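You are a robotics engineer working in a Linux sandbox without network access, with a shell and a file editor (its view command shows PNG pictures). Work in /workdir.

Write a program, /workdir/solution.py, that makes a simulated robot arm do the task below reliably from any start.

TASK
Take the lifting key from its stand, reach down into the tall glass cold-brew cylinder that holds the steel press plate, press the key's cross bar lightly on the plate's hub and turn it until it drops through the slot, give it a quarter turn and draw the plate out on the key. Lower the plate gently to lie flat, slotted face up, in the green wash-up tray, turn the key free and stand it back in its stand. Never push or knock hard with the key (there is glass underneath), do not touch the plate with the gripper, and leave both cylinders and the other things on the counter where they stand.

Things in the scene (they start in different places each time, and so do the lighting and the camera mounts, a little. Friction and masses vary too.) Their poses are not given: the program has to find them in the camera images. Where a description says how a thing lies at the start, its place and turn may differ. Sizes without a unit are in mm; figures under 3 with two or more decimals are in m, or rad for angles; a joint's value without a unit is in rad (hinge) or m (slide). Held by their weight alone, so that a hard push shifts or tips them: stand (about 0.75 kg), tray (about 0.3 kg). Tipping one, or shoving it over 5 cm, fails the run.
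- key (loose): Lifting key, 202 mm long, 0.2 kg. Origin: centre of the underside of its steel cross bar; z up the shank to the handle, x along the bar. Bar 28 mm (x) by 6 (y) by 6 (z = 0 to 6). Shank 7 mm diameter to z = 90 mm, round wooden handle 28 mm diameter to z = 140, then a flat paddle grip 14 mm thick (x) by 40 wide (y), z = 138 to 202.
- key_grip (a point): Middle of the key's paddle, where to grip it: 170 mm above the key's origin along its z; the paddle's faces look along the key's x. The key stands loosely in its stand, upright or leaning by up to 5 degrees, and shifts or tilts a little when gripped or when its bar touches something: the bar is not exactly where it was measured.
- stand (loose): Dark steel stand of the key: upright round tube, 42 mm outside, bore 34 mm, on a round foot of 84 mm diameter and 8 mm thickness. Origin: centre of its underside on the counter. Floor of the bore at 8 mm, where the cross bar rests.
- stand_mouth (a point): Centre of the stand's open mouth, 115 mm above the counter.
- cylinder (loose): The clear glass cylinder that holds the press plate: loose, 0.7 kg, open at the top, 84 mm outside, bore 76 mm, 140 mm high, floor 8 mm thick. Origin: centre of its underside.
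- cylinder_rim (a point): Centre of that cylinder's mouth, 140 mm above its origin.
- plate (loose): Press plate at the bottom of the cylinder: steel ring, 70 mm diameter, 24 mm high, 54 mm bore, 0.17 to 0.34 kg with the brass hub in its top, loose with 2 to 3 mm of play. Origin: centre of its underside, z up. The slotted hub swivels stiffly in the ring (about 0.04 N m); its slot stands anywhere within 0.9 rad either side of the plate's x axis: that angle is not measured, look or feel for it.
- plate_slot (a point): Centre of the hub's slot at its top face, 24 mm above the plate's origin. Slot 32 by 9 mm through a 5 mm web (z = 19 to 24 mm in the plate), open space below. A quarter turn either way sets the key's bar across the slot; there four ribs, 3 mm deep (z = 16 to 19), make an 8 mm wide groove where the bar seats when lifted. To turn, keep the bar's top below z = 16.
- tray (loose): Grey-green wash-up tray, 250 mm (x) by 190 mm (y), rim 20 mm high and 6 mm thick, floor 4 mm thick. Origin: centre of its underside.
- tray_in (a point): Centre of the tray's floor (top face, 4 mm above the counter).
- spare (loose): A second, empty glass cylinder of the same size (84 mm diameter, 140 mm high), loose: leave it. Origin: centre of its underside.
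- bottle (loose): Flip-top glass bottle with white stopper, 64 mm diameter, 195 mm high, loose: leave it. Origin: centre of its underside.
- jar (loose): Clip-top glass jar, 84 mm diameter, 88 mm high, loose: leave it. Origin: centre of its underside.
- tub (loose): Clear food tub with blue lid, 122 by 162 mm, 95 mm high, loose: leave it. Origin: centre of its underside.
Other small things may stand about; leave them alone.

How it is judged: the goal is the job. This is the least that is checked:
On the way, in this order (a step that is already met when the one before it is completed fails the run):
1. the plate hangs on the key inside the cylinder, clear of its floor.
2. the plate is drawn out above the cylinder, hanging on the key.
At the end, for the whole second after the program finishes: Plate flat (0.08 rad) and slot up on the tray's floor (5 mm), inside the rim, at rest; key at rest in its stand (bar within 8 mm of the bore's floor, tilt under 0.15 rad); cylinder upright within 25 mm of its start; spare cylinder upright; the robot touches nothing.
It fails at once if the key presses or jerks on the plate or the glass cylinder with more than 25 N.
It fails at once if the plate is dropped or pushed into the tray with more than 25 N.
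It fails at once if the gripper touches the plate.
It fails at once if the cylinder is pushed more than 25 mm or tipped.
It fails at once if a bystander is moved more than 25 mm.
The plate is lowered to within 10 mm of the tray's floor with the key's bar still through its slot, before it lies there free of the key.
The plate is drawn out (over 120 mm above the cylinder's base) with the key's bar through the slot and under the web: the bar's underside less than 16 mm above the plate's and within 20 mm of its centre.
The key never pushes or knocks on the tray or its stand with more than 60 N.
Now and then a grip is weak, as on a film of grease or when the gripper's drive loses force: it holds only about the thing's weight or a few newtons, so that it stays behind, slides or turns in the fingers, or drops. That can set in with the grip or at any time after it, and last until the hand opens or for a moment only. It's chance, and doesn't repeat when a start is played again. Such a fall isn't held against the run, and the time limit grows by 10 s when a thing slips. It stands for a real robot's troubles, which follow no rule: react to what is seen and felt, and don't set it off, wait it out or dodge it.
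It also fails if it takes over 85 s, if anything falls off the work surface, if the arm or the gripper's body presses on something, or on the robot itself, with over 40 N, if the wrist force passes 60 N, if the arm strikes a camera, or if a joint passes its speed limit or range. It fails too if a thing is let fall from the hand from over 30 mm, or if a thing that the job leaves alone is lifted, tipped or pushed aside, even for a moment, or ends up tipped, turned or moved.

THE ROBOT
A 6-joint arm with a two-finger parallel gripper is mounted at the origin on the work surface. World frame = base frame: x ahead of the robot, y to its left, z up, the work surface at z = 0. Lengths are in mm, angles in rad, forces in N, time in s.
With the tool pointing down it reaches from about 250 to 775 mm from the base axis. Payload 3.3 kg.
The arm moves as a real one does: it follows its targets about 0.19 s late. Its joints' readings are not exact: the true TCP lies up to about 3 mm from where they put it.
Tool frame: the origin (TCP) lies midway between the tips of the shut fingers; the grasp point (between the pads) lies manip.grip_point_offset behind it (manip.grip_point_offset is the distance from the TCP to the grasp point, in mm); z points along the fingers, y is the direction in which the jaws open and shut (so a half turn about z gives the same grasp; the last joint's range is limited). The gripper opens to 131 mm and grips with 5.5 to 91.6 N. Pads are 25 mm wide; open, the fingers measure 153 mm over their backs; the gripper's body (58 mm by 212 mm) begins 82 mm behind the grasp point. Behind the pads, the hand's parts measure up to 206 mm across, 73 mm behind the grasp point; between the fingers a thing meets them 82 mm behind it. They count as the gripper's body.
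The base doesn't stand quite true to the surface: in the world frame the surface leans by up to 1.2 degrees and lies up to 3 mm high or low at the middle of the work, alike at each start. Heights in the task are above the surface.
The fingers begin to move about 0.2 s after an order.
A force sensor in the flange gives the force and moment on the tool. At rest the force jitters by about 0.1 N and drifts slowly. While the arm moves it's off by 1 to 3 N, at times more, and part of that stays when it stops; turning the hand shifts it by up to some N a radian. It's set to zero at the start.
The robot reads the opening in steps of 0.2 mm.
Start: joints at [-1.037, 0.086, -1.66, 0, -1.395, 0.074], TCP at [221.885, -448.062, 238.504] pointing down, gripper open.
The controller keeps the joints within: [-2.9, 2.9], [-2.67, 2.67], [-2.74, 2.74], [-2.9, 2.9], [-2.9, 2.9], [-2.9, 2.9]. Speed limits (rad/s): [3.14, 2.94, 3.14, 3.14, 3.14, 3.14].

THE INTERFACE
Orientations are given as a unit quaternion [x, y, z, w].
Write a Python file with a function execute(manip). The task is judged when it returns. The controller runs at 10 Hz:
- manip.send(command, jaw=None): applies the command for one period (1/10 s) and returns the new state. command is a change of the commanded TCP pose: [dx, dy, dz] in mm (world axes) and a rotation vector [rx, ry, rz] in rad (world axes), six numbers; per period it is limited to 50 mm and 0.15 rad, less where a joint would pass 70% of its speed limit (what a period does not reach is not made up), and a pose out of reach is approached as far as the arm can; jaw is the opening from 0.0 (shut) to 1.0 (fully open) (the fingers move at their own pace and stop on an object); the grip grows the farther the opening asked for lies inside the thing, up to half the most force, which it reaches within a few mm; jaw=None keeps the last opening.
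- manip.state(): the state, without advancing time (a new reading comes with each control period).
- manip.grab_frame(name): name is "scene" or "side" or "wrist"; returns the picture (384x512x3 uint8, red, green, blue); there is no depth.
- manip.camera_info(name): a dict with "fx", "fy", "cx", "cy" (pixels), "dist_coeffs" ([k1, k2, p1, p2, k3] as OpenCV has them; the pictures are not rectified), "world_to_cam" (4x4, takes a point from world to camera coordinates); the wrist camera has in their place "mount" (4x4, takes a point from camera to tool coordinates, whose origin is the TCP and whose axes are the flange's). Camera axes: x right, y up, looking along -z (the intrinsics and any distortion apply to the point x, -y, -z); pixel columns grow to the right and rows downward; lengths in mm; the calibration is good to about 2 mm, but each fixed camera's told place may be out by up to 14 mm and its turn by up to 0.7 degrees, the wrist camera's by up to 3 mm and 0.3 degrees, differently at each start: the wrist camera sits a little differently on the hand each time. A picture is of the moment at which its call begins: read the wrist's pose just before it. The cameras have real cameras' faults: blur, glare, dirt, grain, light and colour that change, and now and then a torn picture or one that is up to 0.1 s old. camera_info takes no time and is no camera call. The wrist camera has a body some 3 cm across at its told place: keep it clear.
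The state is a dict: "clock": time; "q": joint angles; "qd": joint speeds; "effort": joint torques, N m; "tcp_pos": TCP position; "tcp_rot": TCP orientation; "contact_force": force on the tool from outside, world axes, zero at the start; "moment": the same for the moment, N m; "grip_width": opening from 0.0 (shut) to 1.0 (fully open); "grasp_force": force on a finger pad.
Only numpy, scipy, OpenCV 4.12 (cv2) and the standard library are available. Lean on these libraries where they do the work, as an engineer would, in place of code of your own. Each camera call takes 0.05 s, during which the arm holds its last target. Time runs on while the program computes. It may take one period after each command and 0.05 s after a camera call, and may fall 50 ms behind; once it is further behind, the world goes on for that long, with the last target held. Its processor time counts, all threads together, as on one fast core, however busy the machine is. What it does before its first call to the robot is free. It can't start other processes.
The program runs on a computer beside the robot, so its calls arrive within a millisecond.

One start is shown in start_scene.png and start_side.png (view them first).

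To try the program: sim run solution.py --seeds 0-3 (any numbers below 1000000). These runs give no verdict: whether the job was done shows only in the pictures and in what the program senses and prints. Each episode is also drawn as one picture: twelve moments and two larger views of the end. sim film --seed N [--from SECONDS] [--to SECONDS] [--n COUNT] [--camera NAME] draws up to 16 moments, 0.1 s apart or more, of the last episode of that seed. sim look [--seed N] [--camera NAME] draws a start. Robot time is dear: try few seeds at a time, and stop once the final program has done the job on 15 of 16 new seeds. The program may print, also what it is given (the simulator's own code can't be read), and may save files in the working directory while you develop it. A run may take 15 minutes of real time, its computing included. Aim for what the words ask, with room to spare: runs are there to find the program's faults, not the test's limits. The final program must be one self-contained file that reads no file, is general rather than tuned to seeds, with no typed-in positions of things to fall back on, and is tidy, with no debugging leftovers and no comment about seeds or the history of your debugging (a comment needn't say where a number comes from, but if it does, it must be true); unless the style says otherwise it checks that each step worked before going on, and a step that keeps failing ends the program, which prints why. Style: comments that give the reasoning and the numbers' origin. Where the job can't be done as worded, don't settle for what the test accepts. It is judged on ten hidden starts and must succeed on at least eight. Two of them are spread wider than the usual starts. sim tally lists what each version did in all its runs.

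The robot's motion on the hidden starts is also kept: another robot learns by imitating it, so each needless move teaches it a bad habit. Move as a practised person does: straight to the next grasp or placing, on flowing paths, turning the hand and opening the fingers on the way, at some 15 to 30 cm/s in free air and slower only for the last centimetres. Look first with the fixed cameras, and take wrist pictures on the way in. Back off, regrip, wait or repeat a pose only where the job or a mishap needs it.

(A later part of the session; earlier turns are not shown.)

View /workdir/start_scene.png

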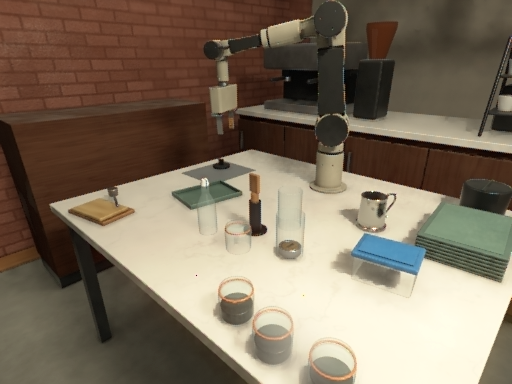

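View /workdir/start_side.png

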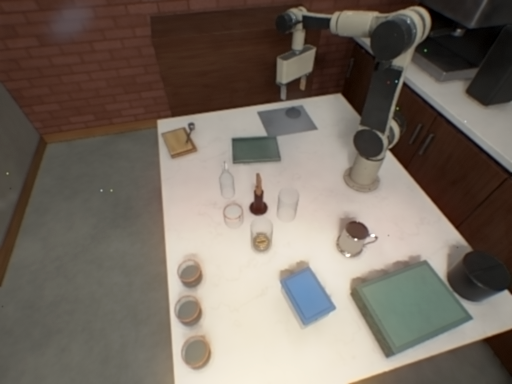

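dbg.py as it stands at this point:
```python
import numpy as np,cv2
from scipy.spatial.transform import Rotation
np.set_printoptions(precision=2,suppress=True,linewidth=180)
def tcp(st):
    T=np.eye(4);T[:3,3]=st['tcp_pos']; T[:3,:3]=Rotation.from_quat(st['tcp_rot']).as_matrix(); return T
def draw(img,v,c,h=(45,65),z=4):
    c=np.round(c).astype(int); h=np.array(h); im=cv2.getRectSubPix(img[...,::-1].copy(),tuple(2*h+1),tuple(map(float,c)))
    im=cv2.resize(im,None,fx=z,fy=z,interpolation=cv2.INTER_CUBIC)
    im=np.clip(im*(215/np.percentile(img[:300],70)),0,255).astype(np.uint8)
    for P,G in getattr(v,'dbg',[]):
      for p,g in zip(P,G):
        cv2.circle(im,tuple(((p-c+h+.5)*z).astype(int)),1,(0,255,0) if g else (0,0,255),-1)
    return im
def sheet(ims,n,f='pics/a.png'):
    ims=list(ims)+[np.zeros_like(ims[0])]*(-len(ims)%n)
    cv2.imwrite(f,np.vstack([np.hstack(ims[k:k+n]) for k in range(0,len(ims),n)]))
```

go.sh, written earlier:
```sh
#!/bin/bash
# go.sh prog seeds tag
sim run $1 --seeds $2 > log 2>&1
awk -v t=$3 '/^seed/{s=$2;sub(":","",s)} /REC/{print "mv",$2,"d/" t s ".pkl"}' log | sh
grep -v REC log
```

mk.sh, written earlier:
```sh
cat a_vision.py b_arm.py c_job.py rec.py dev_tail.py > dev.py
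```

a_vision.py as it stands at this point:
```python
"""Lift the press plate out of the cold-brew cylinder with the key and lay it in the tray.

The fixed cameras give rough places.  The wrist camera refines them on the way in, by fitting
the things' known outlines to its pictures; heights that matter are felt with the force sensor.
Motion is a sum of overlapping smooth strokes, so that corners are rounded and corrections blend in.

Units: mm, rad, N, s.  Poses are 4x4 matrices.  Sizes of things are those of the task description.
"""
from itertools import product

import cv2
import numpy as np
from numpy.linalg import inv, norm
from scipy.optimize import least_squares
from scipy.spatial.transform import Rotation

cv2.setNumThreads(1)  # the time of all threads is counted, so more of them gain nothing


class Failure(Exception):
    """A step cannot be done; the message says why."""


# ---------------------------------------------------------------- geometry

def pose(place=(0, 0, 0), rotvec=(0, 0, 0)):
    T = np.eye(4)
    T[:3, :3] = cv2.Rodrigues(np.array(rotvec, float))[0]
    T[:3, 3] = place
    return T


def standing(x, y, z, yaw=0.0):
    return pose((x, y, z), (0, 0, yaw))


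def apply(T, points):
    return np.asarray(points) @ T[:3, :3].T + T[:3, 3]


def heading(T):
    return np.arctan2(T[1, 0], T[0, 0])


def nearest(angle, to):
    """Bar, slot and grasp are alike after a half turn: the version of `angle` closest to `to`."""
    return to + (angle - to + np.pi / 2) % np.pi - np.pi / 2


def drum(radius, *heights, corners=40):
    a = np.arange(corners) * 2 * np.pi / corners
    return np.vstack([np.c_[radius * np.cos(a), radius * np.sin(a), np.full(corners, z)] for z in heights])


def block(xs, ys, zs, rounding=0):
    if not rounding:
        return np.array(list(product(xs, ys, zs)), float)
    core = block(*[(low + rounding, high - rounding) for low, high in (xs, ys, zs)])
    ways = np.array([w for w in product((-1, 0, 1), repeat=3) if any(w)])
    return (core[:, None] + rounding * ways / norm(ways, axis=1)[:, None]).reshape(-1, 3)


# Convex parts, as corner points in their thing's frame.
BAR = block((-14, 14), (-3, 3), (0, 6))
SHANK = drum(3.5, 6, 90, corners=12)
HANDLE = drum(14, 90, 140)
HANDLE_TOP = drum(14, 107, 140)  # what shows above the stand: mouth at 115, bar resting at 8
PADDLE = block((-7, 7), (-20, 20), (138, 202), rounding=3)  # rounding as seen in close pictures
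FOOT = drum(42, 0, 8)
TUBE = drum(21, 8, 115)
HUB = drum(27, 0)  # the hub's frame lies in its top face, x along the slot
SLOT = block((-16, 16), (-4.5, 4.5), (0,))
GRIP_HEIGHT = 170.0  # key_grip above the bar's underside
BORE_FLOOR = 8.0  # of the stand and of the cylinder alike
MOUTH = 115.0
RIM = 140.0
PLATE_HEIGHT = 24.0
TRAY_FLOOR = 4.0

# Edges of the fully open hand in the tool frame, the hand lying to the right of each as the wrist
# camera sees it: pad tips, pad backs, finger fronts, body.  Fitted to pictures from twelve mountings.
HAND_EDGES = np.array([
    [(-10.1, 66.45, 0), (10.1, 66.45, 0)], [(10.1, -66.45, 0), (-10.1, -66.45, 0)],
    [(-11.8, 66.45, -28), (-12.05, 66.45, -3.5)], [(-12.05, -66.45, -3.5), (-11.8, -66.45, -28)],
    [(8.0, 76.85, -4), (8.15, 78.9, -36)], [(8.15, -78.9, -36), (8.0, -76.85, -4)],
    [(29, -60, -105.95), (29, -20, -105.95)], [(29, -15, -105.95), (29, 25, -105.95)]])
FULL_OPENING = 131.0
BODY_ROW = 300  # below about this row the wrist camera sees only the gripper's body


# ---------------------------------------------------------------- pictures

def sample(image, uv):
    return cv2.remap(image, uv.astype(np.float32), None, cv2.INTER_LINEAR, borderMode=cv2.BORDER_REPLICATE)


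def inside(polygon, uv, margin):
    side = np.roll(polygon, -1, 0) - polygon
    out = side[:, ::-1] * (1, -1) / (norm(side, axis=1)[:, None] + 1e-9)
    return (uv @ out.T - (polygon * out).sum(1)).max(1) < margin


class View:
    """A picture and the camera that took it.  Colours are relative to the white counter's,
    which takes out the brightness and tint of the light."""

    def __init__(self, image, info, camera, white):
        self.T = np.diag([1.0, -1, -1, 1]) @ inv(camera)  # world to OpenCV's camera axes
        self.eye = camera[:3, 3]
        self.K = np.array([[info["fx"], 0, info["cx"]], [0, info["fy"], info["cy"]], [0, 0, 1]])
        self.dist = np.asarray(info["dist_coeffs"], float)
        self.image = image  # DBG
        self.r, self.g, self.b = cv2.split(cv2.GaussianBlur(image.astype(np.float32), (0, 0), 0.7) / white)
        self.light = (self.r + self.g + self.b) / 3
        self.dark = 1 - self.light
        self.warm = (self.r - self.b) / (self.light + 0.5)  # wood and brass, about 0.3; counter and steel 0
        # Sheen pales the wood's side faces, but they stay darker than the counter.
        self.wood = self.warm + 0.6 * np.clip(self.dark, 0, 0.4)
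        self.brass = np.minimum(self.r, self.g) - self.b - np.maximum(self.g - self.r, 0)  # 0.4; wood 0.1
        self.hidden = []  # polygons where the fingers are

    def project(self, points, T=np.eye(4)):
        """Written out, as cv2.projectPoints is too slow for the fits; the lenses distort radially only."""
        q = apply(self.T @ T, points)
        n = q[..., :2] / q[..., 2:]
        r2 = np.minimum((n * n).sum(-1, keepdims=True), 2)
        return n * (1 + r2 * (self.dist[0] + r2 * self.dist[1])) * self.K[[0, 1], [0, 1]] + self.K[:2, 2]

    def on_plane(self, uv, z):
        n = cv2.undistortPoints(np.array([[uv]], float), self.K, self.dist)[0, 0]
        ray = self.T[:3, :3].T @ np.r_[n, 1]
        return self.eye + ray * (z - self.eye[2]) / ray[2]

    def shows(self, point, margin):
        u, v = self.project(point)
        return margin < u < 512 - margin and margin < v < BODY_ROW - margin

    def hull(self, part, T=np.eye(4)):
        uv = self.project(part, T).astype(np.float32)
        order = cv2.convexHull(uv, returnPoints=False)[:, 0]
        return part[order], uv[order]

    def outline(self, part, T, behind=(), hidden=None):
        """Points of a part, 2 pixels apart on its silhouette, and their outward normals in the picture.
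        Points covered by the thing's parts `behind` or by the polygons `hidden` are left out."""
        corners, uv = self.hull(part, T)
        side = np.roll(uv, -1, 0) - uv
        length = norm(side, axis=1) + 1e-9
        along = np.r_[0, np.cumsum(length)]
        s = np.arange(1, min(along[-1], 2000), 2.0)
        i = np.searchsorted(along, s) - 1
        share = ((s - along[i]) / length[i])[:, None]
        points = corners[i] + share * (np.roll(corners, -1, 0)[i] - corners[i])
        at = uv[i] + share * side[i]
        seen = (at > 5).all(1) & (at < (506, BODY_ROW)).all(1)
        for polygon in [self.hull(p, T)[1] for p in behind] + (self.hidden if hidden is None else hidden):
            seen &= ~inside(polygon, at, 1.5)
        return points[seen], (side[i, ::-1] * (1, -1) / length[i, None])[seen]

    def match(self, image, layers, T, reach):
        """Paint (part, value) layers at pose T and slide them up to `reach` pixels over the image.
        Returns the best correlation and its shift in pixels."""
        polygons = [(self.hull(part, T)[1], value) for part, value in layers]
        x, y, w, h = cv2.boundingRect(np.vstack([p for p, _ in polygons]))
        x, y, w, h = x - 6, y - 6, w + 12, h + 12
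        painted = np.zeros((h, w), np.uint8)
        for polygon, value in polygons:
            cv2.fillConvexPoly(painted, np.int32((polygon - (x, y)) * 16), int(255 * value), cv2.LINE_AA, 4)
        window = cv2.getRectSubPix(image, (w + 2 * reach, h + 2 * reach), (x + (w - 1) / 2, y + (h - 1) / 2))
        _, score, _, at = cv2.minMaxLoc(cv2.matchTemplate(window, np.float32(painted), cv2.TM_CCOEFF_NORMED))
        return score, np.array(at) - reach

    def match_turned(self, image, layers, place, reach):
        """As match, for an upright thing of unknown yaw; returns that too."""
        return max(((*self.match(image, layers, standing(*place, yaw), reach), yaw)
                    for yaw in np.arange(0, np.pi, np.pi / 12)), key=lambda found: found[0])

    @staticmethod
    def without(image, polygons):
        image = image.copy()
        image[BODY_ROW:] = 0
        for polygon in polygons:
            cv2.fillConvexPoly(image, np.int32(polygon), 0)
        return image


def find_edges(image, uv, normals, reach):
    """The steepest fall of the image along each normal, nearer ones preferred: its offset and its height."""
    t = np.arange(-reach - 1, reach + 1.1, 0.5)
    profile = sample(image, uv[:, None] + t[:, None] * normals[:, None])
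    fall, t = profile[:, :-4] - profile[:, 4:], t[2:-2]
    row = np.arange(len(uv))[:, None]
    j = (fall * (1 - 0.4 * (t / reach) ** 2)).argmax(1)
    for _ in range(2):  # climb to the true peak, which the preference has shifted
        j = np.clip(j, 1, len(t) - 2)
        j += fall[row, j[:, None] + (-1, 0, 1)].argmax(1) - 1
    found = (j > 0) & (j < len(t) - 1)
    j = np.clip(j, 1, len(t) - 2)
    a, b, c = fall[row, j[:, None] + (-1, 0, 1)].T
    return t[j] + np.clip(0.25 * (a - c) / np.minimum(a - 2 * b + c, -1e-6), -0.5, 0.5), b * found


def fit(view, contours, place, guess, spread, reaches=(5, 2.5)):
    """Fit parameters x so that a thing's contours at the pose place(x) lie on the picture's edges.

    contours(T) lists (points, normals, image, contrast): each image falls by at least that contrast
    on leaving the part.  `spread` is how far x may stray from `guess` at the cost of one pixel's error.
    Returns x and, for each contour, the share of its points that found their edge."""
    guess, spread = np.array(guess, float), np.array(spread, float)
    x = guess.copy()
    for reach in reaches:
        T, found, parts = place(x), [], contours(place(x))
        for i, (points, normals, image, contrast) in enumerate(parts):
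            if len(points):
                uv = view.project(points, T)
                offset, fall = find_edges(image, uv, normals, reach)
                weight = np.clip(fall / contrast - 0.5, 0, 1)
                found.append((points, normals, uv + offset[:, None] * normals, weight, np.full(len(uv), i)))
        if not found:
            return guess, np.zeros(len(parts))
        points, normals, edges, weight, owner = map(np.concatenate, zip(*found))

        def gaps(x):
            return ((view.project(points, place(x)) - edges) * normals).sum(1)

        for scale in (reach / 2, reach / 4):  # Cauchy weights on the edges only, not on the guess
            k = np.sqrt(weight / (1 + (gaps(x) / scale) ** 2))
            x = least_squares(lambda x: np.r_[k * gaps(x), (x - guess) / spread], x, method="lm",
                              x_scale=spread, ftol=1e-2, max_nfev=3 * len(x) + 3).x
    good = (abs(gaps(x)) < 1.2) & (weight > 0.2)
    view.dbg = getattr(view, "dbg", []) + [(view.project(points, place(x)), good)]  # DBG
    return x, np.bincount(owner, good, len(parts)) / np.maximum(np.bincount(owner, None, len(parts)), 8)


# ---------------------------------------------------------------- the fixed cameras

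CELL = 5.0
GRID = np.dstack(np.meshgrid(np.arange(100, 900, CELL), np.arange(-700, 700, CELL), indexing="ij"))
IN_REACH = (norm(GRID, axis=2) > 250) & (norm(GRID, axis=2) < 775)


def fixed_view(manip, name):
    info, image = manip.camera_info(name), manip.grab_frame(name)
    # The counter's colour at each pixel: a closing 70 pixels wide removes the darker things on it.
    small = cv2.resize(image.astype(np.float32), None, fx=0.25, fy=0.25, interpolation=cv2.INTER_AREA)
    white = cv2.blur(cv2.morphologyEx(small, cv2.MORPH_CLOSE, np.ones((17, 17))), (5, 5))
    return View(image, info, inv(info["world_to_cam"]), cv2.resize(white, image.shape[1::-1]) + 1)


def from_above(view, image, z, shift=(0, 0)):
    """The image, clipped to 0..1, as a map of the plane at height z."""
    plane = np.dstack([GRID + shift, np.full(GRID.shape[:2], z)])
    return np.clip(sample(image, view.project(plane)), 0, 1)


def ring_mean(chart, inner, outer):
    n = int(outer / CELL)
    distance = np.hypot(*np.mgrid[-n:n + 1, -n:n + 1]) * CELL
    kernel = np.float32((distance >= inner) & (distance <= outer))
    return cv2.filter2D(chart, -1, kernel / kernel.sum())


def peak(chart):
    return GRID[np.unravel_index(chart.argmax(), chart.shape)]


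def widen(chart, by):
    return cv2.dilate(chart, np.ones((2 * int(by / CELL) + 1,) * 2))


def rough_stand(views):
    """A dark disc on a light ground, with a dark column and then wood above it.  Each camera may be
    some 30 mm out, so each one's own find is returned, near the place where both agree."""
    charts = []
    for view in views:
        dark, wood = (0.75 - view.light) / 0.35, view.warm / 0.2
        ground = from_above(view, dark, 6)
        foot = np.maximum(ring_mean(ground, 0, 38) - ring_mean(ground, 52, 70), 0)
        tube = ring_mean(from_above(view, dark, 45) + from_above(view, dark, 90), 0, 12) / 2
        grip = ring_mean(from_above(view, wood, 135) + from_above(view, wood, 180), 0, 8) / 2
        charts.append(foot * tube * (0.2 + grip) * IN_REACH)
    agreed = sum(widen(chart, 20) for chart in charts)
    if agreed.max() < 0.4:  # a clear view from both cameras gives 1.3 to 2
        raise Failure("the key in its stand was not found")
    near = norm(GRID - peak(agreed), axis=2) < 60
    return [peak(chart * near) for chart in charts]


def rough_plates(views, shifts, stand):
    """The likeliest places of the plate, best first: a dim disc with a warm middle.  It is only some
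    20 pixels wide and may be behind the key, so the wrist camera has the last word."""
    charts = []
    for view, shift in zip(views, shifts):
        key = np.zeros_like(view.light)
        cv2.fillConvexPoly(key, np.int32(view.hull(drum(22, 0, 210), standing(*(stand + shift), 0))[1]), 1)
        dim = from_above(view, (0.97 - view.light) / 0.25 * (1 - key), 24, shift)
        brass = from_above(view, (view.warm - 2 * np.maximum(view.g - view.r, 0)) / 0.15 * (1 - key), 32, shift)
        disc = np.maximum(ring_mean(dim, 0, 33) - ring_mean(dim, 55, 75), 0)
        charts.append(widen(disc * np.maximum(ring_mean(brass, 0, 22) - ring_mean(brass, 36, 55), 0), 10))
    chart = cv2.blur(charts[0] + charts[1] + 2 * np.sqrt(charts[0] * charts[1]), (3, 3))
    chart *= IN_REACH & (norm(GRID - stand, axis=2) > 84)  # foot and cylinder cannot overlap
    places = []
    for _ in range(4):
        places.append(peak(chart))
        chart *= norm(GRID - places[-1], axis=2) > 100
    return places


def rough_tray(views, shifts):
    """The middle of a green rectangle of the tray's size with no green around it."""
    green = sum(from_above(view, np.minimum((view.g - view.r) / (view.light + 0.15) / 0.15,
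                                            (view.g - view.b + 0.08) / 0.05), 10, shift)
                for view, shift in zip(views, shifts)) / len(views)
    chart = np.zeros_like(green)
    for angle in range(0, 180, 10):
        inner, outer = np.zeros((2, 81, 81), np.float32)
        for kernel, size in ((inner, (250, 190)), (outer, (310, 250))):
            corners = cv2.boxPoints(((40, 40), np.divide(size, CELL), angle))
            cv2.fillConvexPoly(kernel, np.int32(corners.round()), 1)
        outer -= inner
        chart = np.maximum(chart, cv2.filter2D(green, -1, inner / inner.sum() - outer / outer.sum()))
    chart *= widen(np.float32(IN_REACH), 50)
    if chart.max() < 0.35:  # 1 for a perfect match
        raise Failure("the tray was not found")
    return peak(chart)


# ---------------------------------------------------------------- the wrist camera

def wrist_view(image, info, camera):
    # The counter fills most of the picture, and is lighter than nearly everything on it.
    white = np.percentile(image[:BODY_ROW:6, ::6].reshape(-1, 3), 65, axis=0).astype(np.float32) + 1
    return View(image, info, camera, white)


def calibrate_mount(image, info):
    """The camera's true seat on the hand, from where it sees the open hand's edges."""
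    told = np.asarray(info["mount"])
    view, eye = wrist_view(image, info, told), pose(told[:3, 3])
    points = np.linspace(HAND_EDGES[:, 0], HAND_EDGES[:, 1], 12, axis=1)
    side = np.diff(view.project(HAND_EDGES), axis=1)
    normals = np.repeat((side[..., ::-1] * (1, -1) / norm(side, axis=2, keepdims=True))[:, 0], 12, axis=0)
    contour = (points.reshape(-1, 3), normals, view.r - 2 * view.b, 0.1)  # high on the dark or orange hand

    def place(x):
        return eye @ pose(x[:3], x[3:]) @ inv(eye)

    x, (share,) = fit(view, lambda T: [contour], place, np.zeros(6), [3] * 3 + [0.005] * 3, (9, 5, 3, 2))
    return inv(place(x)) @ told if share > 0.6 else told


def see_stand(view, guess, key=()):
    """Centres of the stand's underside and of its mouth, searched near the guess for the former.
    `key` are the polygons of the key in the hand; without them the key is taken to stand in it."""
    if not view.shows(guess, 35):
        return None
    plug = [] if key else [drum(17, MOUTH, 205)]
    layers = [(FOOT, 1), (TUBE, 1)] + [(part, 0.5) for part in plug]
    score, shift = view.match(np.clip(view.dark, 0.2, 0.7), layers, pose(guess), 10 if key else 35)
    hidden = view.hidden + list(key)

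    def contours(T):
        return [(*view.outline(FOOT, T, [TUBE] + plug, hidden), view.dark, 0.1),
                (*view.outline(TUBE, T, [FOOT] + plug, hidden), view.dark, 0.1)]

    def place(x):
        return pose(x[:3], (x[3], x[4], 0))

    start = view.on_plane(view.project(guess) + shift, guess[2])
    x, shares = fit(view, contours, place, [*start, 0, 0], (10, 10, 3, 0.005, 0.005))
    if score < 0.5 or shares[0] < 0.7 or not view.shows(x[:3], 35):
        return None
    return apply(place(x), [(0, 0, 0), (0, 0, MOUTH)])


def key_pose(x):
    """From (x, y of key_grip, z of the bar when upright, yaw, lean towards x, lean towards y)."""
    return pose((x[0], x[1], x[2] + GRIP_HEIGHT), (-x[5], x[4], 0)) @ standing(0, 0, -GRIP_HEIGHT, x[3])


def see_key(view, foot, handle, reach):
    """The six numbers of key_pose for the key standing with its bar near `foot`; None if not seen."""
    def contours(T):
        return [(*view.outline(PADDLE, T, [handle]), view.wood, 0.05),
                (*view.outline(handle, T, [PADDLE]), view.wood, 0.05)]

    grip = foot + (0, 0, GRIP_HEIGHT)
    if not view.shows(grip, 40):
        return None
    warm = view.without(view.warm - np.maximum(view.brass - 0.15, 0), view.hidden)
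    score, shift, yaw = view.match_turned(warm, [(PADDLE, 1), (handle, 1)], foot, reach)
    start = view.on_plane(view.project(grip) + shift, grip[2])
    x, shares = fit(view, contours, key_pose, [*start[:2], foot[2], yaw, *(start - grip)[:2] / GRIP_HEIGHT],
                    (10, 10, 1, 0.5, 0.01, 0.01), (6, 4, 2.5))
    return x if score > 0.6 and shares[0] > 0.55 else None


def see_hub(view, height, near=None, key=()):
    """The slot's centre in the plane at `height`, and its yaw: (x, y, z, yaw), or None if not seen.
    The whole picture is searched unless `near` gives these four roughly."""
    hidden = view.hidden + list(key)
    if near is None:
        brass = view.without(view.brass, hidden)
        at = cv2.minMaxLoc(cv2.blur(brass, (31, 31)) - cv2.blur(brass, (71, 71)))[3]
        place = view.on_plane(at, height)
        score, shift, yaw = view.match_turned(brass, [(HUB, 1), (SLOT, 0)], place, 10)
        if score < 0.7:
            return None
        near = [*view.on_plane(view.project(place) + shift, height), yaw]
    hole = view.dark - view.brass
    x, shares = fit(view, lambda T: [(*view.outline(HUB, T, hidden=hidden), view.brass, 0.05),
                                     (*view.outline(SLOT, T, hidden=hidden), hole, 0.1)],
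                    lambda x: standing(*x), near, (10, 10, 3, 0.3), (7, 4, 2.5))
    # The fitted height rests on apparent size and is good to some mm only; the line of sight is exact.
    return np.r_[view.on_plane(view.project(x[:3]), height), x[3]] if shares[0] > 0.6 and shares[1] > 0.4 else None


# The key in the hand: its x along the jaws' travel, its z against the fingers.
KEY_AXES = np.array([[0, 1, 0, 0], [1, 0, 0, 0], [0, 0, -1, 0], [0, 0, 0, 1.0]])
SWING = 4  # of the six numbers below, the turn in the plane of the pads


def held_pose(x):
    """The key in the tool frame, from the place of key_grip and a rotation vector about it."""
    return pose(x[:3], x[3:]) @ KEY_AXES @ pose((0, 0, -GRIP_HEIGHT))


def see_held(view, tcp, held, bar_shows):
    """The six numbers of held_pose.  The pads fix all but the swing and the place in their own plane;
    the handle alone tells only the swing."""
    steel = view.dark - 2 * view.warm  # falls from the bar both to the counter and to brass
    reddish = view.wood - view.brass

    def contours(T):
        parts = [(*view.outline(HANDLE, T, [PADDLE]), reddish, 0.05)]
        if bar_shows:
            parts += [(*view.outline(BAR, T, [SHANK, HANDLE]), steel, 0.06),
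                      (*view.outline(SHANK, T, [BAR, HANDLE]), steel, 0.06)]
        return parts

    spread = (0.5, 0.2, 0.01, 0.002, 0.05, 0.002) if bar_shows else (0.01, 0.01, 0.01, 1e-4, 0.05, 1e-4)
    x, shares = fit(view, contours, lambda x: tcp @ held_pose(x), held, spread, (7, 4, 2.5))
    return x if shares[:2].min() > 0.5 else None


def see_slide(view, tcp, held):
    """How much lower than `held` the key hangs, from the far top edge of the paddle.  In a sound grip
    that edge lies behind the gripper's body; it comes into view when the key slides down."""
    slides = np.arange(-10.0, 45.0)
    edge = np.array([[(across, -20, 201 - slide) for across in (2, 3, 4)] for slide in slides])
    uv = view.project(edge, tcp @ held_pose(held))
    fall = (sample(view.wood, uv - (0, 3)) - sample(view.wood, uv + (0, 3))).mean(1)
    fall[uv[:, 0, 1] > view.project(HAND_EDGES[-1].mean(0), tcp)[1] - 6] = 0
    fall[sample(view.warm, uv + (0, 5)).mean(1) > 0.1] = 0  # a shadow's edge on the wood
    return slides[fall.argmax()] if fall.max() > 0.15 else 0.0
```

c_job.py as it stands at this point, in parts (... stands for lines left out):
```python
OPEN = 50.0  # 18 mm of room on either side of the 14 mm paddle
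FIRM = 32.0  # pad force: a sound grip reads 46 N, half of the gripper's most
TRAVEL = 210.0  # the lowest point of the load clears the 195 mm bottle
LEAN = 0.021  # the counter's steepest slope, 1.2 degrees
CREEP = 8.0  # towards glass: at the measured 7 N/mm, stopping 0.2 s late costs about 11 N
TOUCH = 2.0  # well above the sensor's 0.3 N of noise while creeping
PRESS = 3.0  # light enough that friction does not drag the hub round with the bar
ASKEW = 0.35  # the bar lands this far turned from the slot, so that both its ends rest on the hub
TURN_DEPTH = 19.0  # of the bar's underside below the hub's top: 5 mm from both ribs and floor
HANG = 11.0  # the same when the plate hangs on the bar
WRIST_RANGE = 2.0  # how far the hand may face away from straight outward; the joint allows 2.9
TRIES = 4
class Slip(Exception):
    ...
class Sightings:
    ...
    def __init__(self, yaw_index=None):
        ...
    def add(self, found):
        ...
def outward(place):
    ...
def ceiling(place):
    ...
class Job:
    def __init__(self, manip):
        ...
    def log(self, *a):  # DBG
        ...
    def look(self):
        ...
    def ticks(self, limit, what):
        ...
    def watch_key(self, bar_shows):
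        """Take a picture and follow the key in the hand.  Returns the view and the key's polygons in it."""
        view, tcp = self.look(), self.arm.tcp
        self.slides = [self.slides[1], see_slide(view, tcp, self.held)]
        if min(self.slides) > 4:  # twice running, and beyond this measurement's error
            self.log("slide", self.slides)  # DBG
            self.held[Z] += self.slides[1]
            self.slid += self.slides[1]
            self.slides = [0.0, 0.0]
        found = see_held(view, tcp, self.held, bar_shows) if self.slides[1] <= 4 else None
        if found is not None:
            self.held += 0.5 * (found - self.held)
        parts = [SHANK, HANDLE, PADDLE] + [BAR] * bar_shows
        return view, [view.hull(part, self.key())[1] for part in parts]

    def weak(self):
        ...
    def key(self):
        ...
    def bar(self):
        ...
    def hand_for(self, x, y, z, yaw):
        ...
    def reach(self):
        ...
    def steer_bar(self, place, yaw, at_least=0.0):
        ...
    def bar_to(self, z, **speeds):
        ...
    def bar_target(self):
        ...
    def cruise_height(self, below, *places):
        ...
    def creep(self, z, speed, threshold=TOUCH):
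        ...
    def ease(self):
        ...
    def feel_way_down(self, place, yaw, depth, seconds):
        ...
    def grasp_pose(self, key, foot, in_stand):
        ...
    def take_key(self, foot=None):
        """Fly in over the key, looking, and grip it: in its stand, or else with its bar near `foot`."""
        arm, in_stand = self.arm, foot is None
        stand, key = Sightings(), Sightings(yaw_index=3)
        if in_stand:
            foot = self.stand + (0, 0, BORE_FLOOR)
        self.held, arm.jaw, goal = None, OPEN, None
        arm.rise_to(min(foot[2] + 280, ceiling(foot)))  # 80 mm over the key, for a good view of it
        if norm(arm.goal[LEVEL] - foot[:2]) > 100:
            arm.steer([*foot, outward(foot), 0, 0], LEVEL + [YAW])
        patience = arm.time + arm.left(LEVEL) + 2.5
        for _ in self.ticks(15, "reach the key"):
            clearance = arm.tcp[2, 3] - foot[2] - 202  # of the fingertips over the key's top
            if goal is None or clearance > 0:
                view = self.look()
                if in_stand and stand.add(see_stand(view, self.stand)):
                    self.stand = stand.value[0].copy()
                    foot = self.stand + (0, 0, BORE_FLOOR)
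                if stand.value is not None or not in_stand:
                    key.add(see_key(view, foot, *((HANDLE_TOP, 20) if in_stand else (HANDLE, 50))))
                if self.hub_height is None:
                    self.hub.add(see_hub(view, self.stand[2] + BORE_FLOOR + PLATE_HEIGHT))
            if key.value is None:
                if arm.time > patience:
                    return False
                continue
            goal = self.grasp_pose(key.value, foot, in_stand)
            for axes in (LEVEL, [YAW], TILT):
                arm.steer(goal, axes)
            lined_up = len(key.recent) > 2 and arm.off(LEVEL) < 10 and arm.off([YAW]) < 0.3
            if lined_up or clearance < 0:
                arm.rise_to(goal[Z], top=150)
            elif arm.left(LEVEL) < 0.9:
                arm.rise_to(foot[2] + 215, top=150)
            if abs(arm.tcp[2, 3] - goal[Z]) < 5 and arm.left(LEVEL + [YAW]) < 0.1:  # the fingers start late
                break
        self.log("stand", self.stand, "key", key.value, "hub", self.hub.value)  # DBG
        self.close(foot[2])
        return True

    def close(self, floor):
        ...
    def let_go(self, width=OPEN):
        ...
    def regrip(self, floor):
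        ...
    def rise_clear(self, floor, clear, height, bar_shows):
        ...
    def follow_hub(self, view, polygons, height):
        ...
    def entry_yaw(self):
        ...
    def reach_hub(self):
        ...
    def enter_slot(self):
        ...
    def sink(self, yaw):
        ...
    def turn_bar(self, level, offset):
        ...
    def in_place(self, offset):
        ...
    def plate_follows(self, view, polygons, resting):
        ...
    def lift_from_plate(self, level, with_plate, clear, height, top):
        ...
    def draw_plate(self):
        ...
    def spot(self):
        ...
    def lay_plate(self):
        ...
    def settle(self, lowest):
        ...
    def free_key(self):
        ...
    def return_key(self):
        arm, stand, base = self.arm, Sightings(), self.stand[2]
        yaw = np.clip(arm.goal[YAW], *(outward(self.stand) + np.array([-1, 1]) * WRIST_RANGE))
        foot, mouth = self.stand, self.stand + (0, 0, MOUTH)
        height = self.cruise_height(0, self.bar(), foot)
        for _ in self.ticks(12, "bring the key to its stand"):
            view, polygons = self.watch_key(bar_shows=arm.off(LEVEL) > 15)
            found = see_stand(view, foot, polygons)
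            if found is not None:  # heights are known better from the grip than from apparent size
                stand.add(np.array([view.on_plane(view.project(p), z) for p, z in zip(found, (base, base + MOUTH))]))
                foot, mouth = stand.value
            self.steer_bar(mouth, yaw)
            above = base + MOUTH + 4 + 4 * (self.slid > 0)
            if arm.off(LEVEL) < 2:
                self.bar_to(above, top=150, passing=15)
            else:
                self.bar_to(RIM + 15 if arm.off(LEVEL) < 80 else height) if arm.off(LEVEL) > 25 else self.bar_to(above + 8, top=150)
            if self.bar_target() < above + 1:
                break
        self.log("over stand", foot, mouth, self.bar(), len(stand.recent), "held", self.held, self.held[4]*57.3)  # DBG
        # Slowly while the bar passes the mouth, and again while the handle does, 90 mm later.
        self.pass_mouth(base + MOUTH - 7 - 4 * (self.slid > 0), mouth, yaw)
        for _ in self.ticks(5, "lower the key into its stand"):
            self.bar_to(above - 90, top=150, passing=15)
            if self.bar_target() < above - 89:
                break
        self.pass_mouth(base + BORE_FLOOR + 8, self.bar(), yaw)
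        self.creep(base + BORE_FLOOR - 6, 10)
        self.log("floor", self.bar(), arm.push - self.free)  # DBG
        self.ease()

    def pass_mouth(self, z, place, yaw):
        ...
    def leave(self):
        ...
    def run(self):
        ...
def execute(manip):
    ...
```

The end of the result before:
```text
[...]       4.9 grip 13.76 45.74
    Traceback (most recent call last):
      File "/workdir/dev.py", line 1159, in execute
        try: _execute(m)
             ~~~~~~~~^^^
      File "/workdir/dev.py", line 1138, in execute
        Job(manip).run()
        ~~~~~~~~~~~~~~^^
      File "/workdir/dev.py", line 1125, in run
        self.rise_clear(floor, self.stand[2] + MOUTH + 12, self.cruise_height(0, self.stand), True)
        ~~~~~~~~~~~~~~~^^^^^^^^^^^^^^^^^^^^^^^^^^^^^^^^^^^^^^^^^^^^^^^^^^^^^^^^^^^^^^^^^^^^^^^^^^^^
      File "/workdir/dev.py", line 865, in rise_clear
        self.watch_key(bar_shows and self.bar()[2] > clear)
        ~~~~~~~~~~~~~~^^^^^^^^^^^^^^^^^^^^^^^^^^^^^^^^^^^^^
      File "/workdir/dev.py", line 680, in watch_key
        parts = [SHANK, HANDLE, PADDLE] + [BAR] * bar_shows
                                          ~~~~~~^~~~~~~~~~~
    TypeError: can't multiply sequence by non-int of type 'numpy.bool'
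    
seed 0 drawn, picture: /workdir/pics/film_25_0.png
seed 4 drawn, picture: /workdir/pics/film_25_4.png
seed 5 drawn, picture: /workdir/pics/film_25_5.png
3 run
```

```bash
cd /workdir; wc -l a_vision.py b_arm.py c_job.py; cat > t8.py <<'E'
from a_vision import *
from dbg import *
import pickle
for i,st in {0:(607,128),2:(423,-92),4:(667,89),5:(457,222),8:(525,288),10:(505,171)}.items():
    d=pickle.load(open(f'd/s{i}.pkl','rb'));mt=calibrate_mount(d['wrist'][1],d['wrist_i'])
    r=pickle.load(open(f'd/f{i}.pkl','rb')); E=[];P=[];PH=[];EH=[];zs=[]
    for k,(n,s,im) in enumerate(r['frames'][2:]):
        v=wrist_view(im,d['wrist_i'],tcp(s)@mt)
        S=see_stand(v,np.r_[st,0])
        if S is not None: 
            E.append(v.eye);P.append(S[0])
            for _ in range(4):
                S2=see_stand(v,S[0]); S=S if S2 is None else S2
            if k in(16,22,29): zs.append(np.r_[S[0][2],S[1][:2]-S[0][:2]])
        H=see_hub(v,32)
        if H is not None: EH.append(v.eye);PH.append(H[:3])
    def tri(E,P):
        E=np.array(E);D=np.array(P)-E;D/=norm(D,axis=1)[:,None]
        o=least_squares(lambda x:np.cross(x-E,D).ravel(),P[-1],loss='cauchy'); return o.x,np.median(abs(o.fun)).round(2)
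    print(i,*tri(E,P),'hub',*tri(EH,PH),*zs)
E
python3 t8.py
```

```text
  455 a_vision.py
  116 b_arm.py
  569 c_job.py
 1140 total
0 [608.01 127.67  -2.27] 0.28 hub [496.   115.13  28.48] 0.29 [-7.09 -0.   -0.01] [-5.46 -0.05  0.02] [-5.53  0.   -0.02]
2 [423.56 -92.1   -1.24] 0.37 hub [515.19 105.65  28.99] 0.53 [-3.96 -0.02  0.04] [-1.87 -0.69  0.6 ]
4 [667.81  90.05   2.43] 0.37 hub [502.37  73.19  30.18] 0.48 [-6.1  -0.   -0.01] [-5.3  -0.01  0.01]
5 [457.74 223.1    0.89] 0.55 hub [423.52  95.52  31.65] 0.38 [-7.91 -0.01  0.01] [-8.52 -0.12  0.05] [-10.9   -0.    -0.01]
8 [526.03 289.37  -0.57] 0.21 hub [443.95 172.59  27.87] 0.26 [-10.13  -0.    -0.  ] [-8.45 -0.13  0.02] [-7.84  0.02  0.01]
10 [506.39 172.04  -1.6 ] 0.48 hub [498.66   6.89  33.92] 0.21 [-5.46  0.   -0.01] [-7.   -0.38  0.14] [-8.47 -0.14 -0.1 ]
```

```bash
cd /workdir; python3 - <<'E'
s=open('a_vision.py').read()
s=s.replace('''    """Centres of the stand's underside and of its mouth, searched near the guess for the former.
''','''    """Centres of the stand's underside and of its mouth, searched near the guess for the former and
    placed at its height (blur makes dark things look small, so apparent size tells no true height).
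''')
s=s.replace('''    return apply(place(x), [(0, 0, 0), (0, 0, MOUTH)])
''','''    return np.array([view.on_plane(view.project((0, 0, z), place(x)), guess[2] + z) for z in (0, MOUTH)])


def triangulate_height(sights):
    """Height of a point on the counter, from pairs (eye, a point on the line of sight).  Lines are good to
    about 1 mm; with few of them, or much alike, the answer stays near the counter's nominal zero."""
    eyes, points = np.array(sights).transpose(1, 0, 2)
    ways = (points - eyes) / norm(points - eyes, axis=1)[:, None]
    return least_squares(lambda x: np.r_[np.cross(x - eyes, ways).ravel(), x[2] / 4],
                         np.r_[points[-1, :2], 0], loss="soft_l1", f_scale=0.7).x[2]
''')
s=s.replace("(10, 10, 3, 0.005, 0.005)","(10, 10, 10, 0.01, 0.01)").replace("near, (10, 10, 3, 0.3)","near, (10, 10, 8, 0.3)")
s=s.replace("    # The fitted height rests on apparent size and is good to some mm only; the line of sight is exact.\n","    # As for the stand, the fitted height only takes up the blur; the line of sight is what counts.\n")
open('a_vision.py','w').write(s)
s=open('c_job.py').read()
s=s.replace("[BAR] * bar_shows","([BAR] if bar_shows else [])")
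s=s.replace('''                if in_stand and stand.add(see_stand(view, self.stand)):
                    self.stand = stand.value[0].copy()
                    foot''','''                if in_stand and stand.add(see_stand(view, self.stand)):
                    sights.append((view.eye, stand.recent[-1][0]))
                    self.stand = np.r_[stand.value[0, :2], triangulate_height(sights)]
                    foot''').replace("stand, key = Sightings(), Sightings(yaw_index=3)","stand, key, sights = Sightings(), Sightings(yaw_index=3), []")
s=s.replace('''            found = see_stand(view, foot, polygons)
            if found is not None:  # heights are known better from the grip than from apparent size
                stand.add(np.array([view.on_plane(view.project(p), z) for p, z in zip(found, (base, base + MOUTH))]))
''','''            if stand.add(see_stand(view, foot, polygons)):
''')
open('c_job.py','w').write(s)
E
sh mk.sh; ./go.sh dev.py 0,4 h
```

```text
seed 0: ran (52.63 s, 0.23 s of it while the program computed)
  peaks (forces smoothed over 0.04 s; joint_speed as a share of its limit): {'wrist_N': 18.5, 'joint_speed': 0.31}
  printed:
      4.3 stand [607.28 128.58  -0.96] key [606.65 131.18   7.58   2.29  -0.02  -0.  ] hub [497.59 115.05  32.     1.57]
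      4.8 grip 13.76 45.77
      7.5 over hub [495.41 114.56  31.04   1.57] held [ -0.    -0.   -10.72   0.    -0.04   0.  ] -2.08
      8.6 touch 31.23 None bar [496.58 114.73  31.16] held [ -0.    -0.   -10.72   0.    -0.04   0.  ] -2.08
     12.8 dropped [493.77 114.23  29.1 ] 0.04
     21.8 over hub [495.73 114.4   31.23   1.58] held [ -0.    -0.   -10.72   0.    -0.04   0.  ] -2.08
     23.4 touch 27.33 [494.2  113.56  27.33   1.64] bar [496.66 114.4   27.22] held [ -0.    -0.   -10.72   0.    -0.04   0.  ] -2.08
     32.2 over hub [495.13 114.05  27.33   1.58] held [ -0.    -0.   -10.72   0.    -0.04   0.  ] -2.08
     33.3 touch 27.33 None bar [495.86 114.02  27.26] held [ -0.    -0.   -10.72   0.    -0.04   0.  ] -2.08
     42.1 over hub [495.16 114.34  27.33   1.56] held [ -0.    -0.   -10.72   0.    -0.04   0.  ] -2.08
     43.2 touch 27.33 [494.91 113.9   27.33   1.84] bar [495.96 113.98  27.25] held [ -0.    -0.   -10.72   0.    -0.04   0.  ] -2.08
    Stopped: the bar does not pass through the slot
seed 4: stopped at 41.85 s: the force at the wrist passed 60 N (41.85 s, 0.28 s of it while the program computed)
  peaks (forces smoothed over 0.04 s; joint_speed as a share of its limit): {'wrist_N': 60.17, 'joint_speed': 0.33}
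  printed:
      5.0 stand [668.68  92.26   1.27] key [668.73  92.81   9.24   0.46  -0.01   0.01] hub [504.83  75.11  33.2    2.05]
      5.5 grip 13.76 45.7
      8.7 over hub [502.68  73.22  33.27   2.03] held [  0.17   0.04 -10.69  -0.    -0.03  -0.  ] -1.78
     10.1 touch 33.09 [502.82  73.14  33.09   2.09] bar [503.17  73.04  33.09] held [  0.17   0.04 -10.69  -0.    -0.03  -0.  ] -1.78
     19.0 over hub [502.17  72.27  33.09   2.08] held [  0.17   0.04 -10.69  -0.    -0.03  -0.  ] -1.78
     20.0 touch 33.1 [502.33  72.45  33.1    2.05] bar [502.92  72.19  33.02] held [  0.17   0.04 -10.69  -0.    -0.03  -0.  ] -1.78
     28.9 over hub [503.43  72.49  33.1    2.09] held [  0.17   0.04 -10.69  -0.    -0.03  -0.  ] -1.78
     29.9 touch 33.1 [503.41  72.15  33.1    2.06] bar [504.26  71.95  33.04] held [  0.17   0.04 -10.69  -0.    -0.03  -0.  ] -1.78
     38.8 over hub [503.28  72.34  33.1    2.07] held [  0.17   0.04 -10.69  -0.    -0.03  -0.  ] -1.78
     39.2 touch 38.72 [503.94  73.47  38.72   2.08] bar [503.99  71.11  37.67] held [  0.17   0.04 -10.69  -0.    -0.03  -0.  ] -1.78
     40.3 dropped [503.23  73.81  36.65] -0.0
     41.5 turn [503.84  73.31  38.72   2.05] [506.93  73.13  32.72] -1.78
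seed 0 drawn, picture: /workdir/pics/film_27_0.png
seed 4 drawn, picture: /workdir/pics/film_27_4.png
2 run
```

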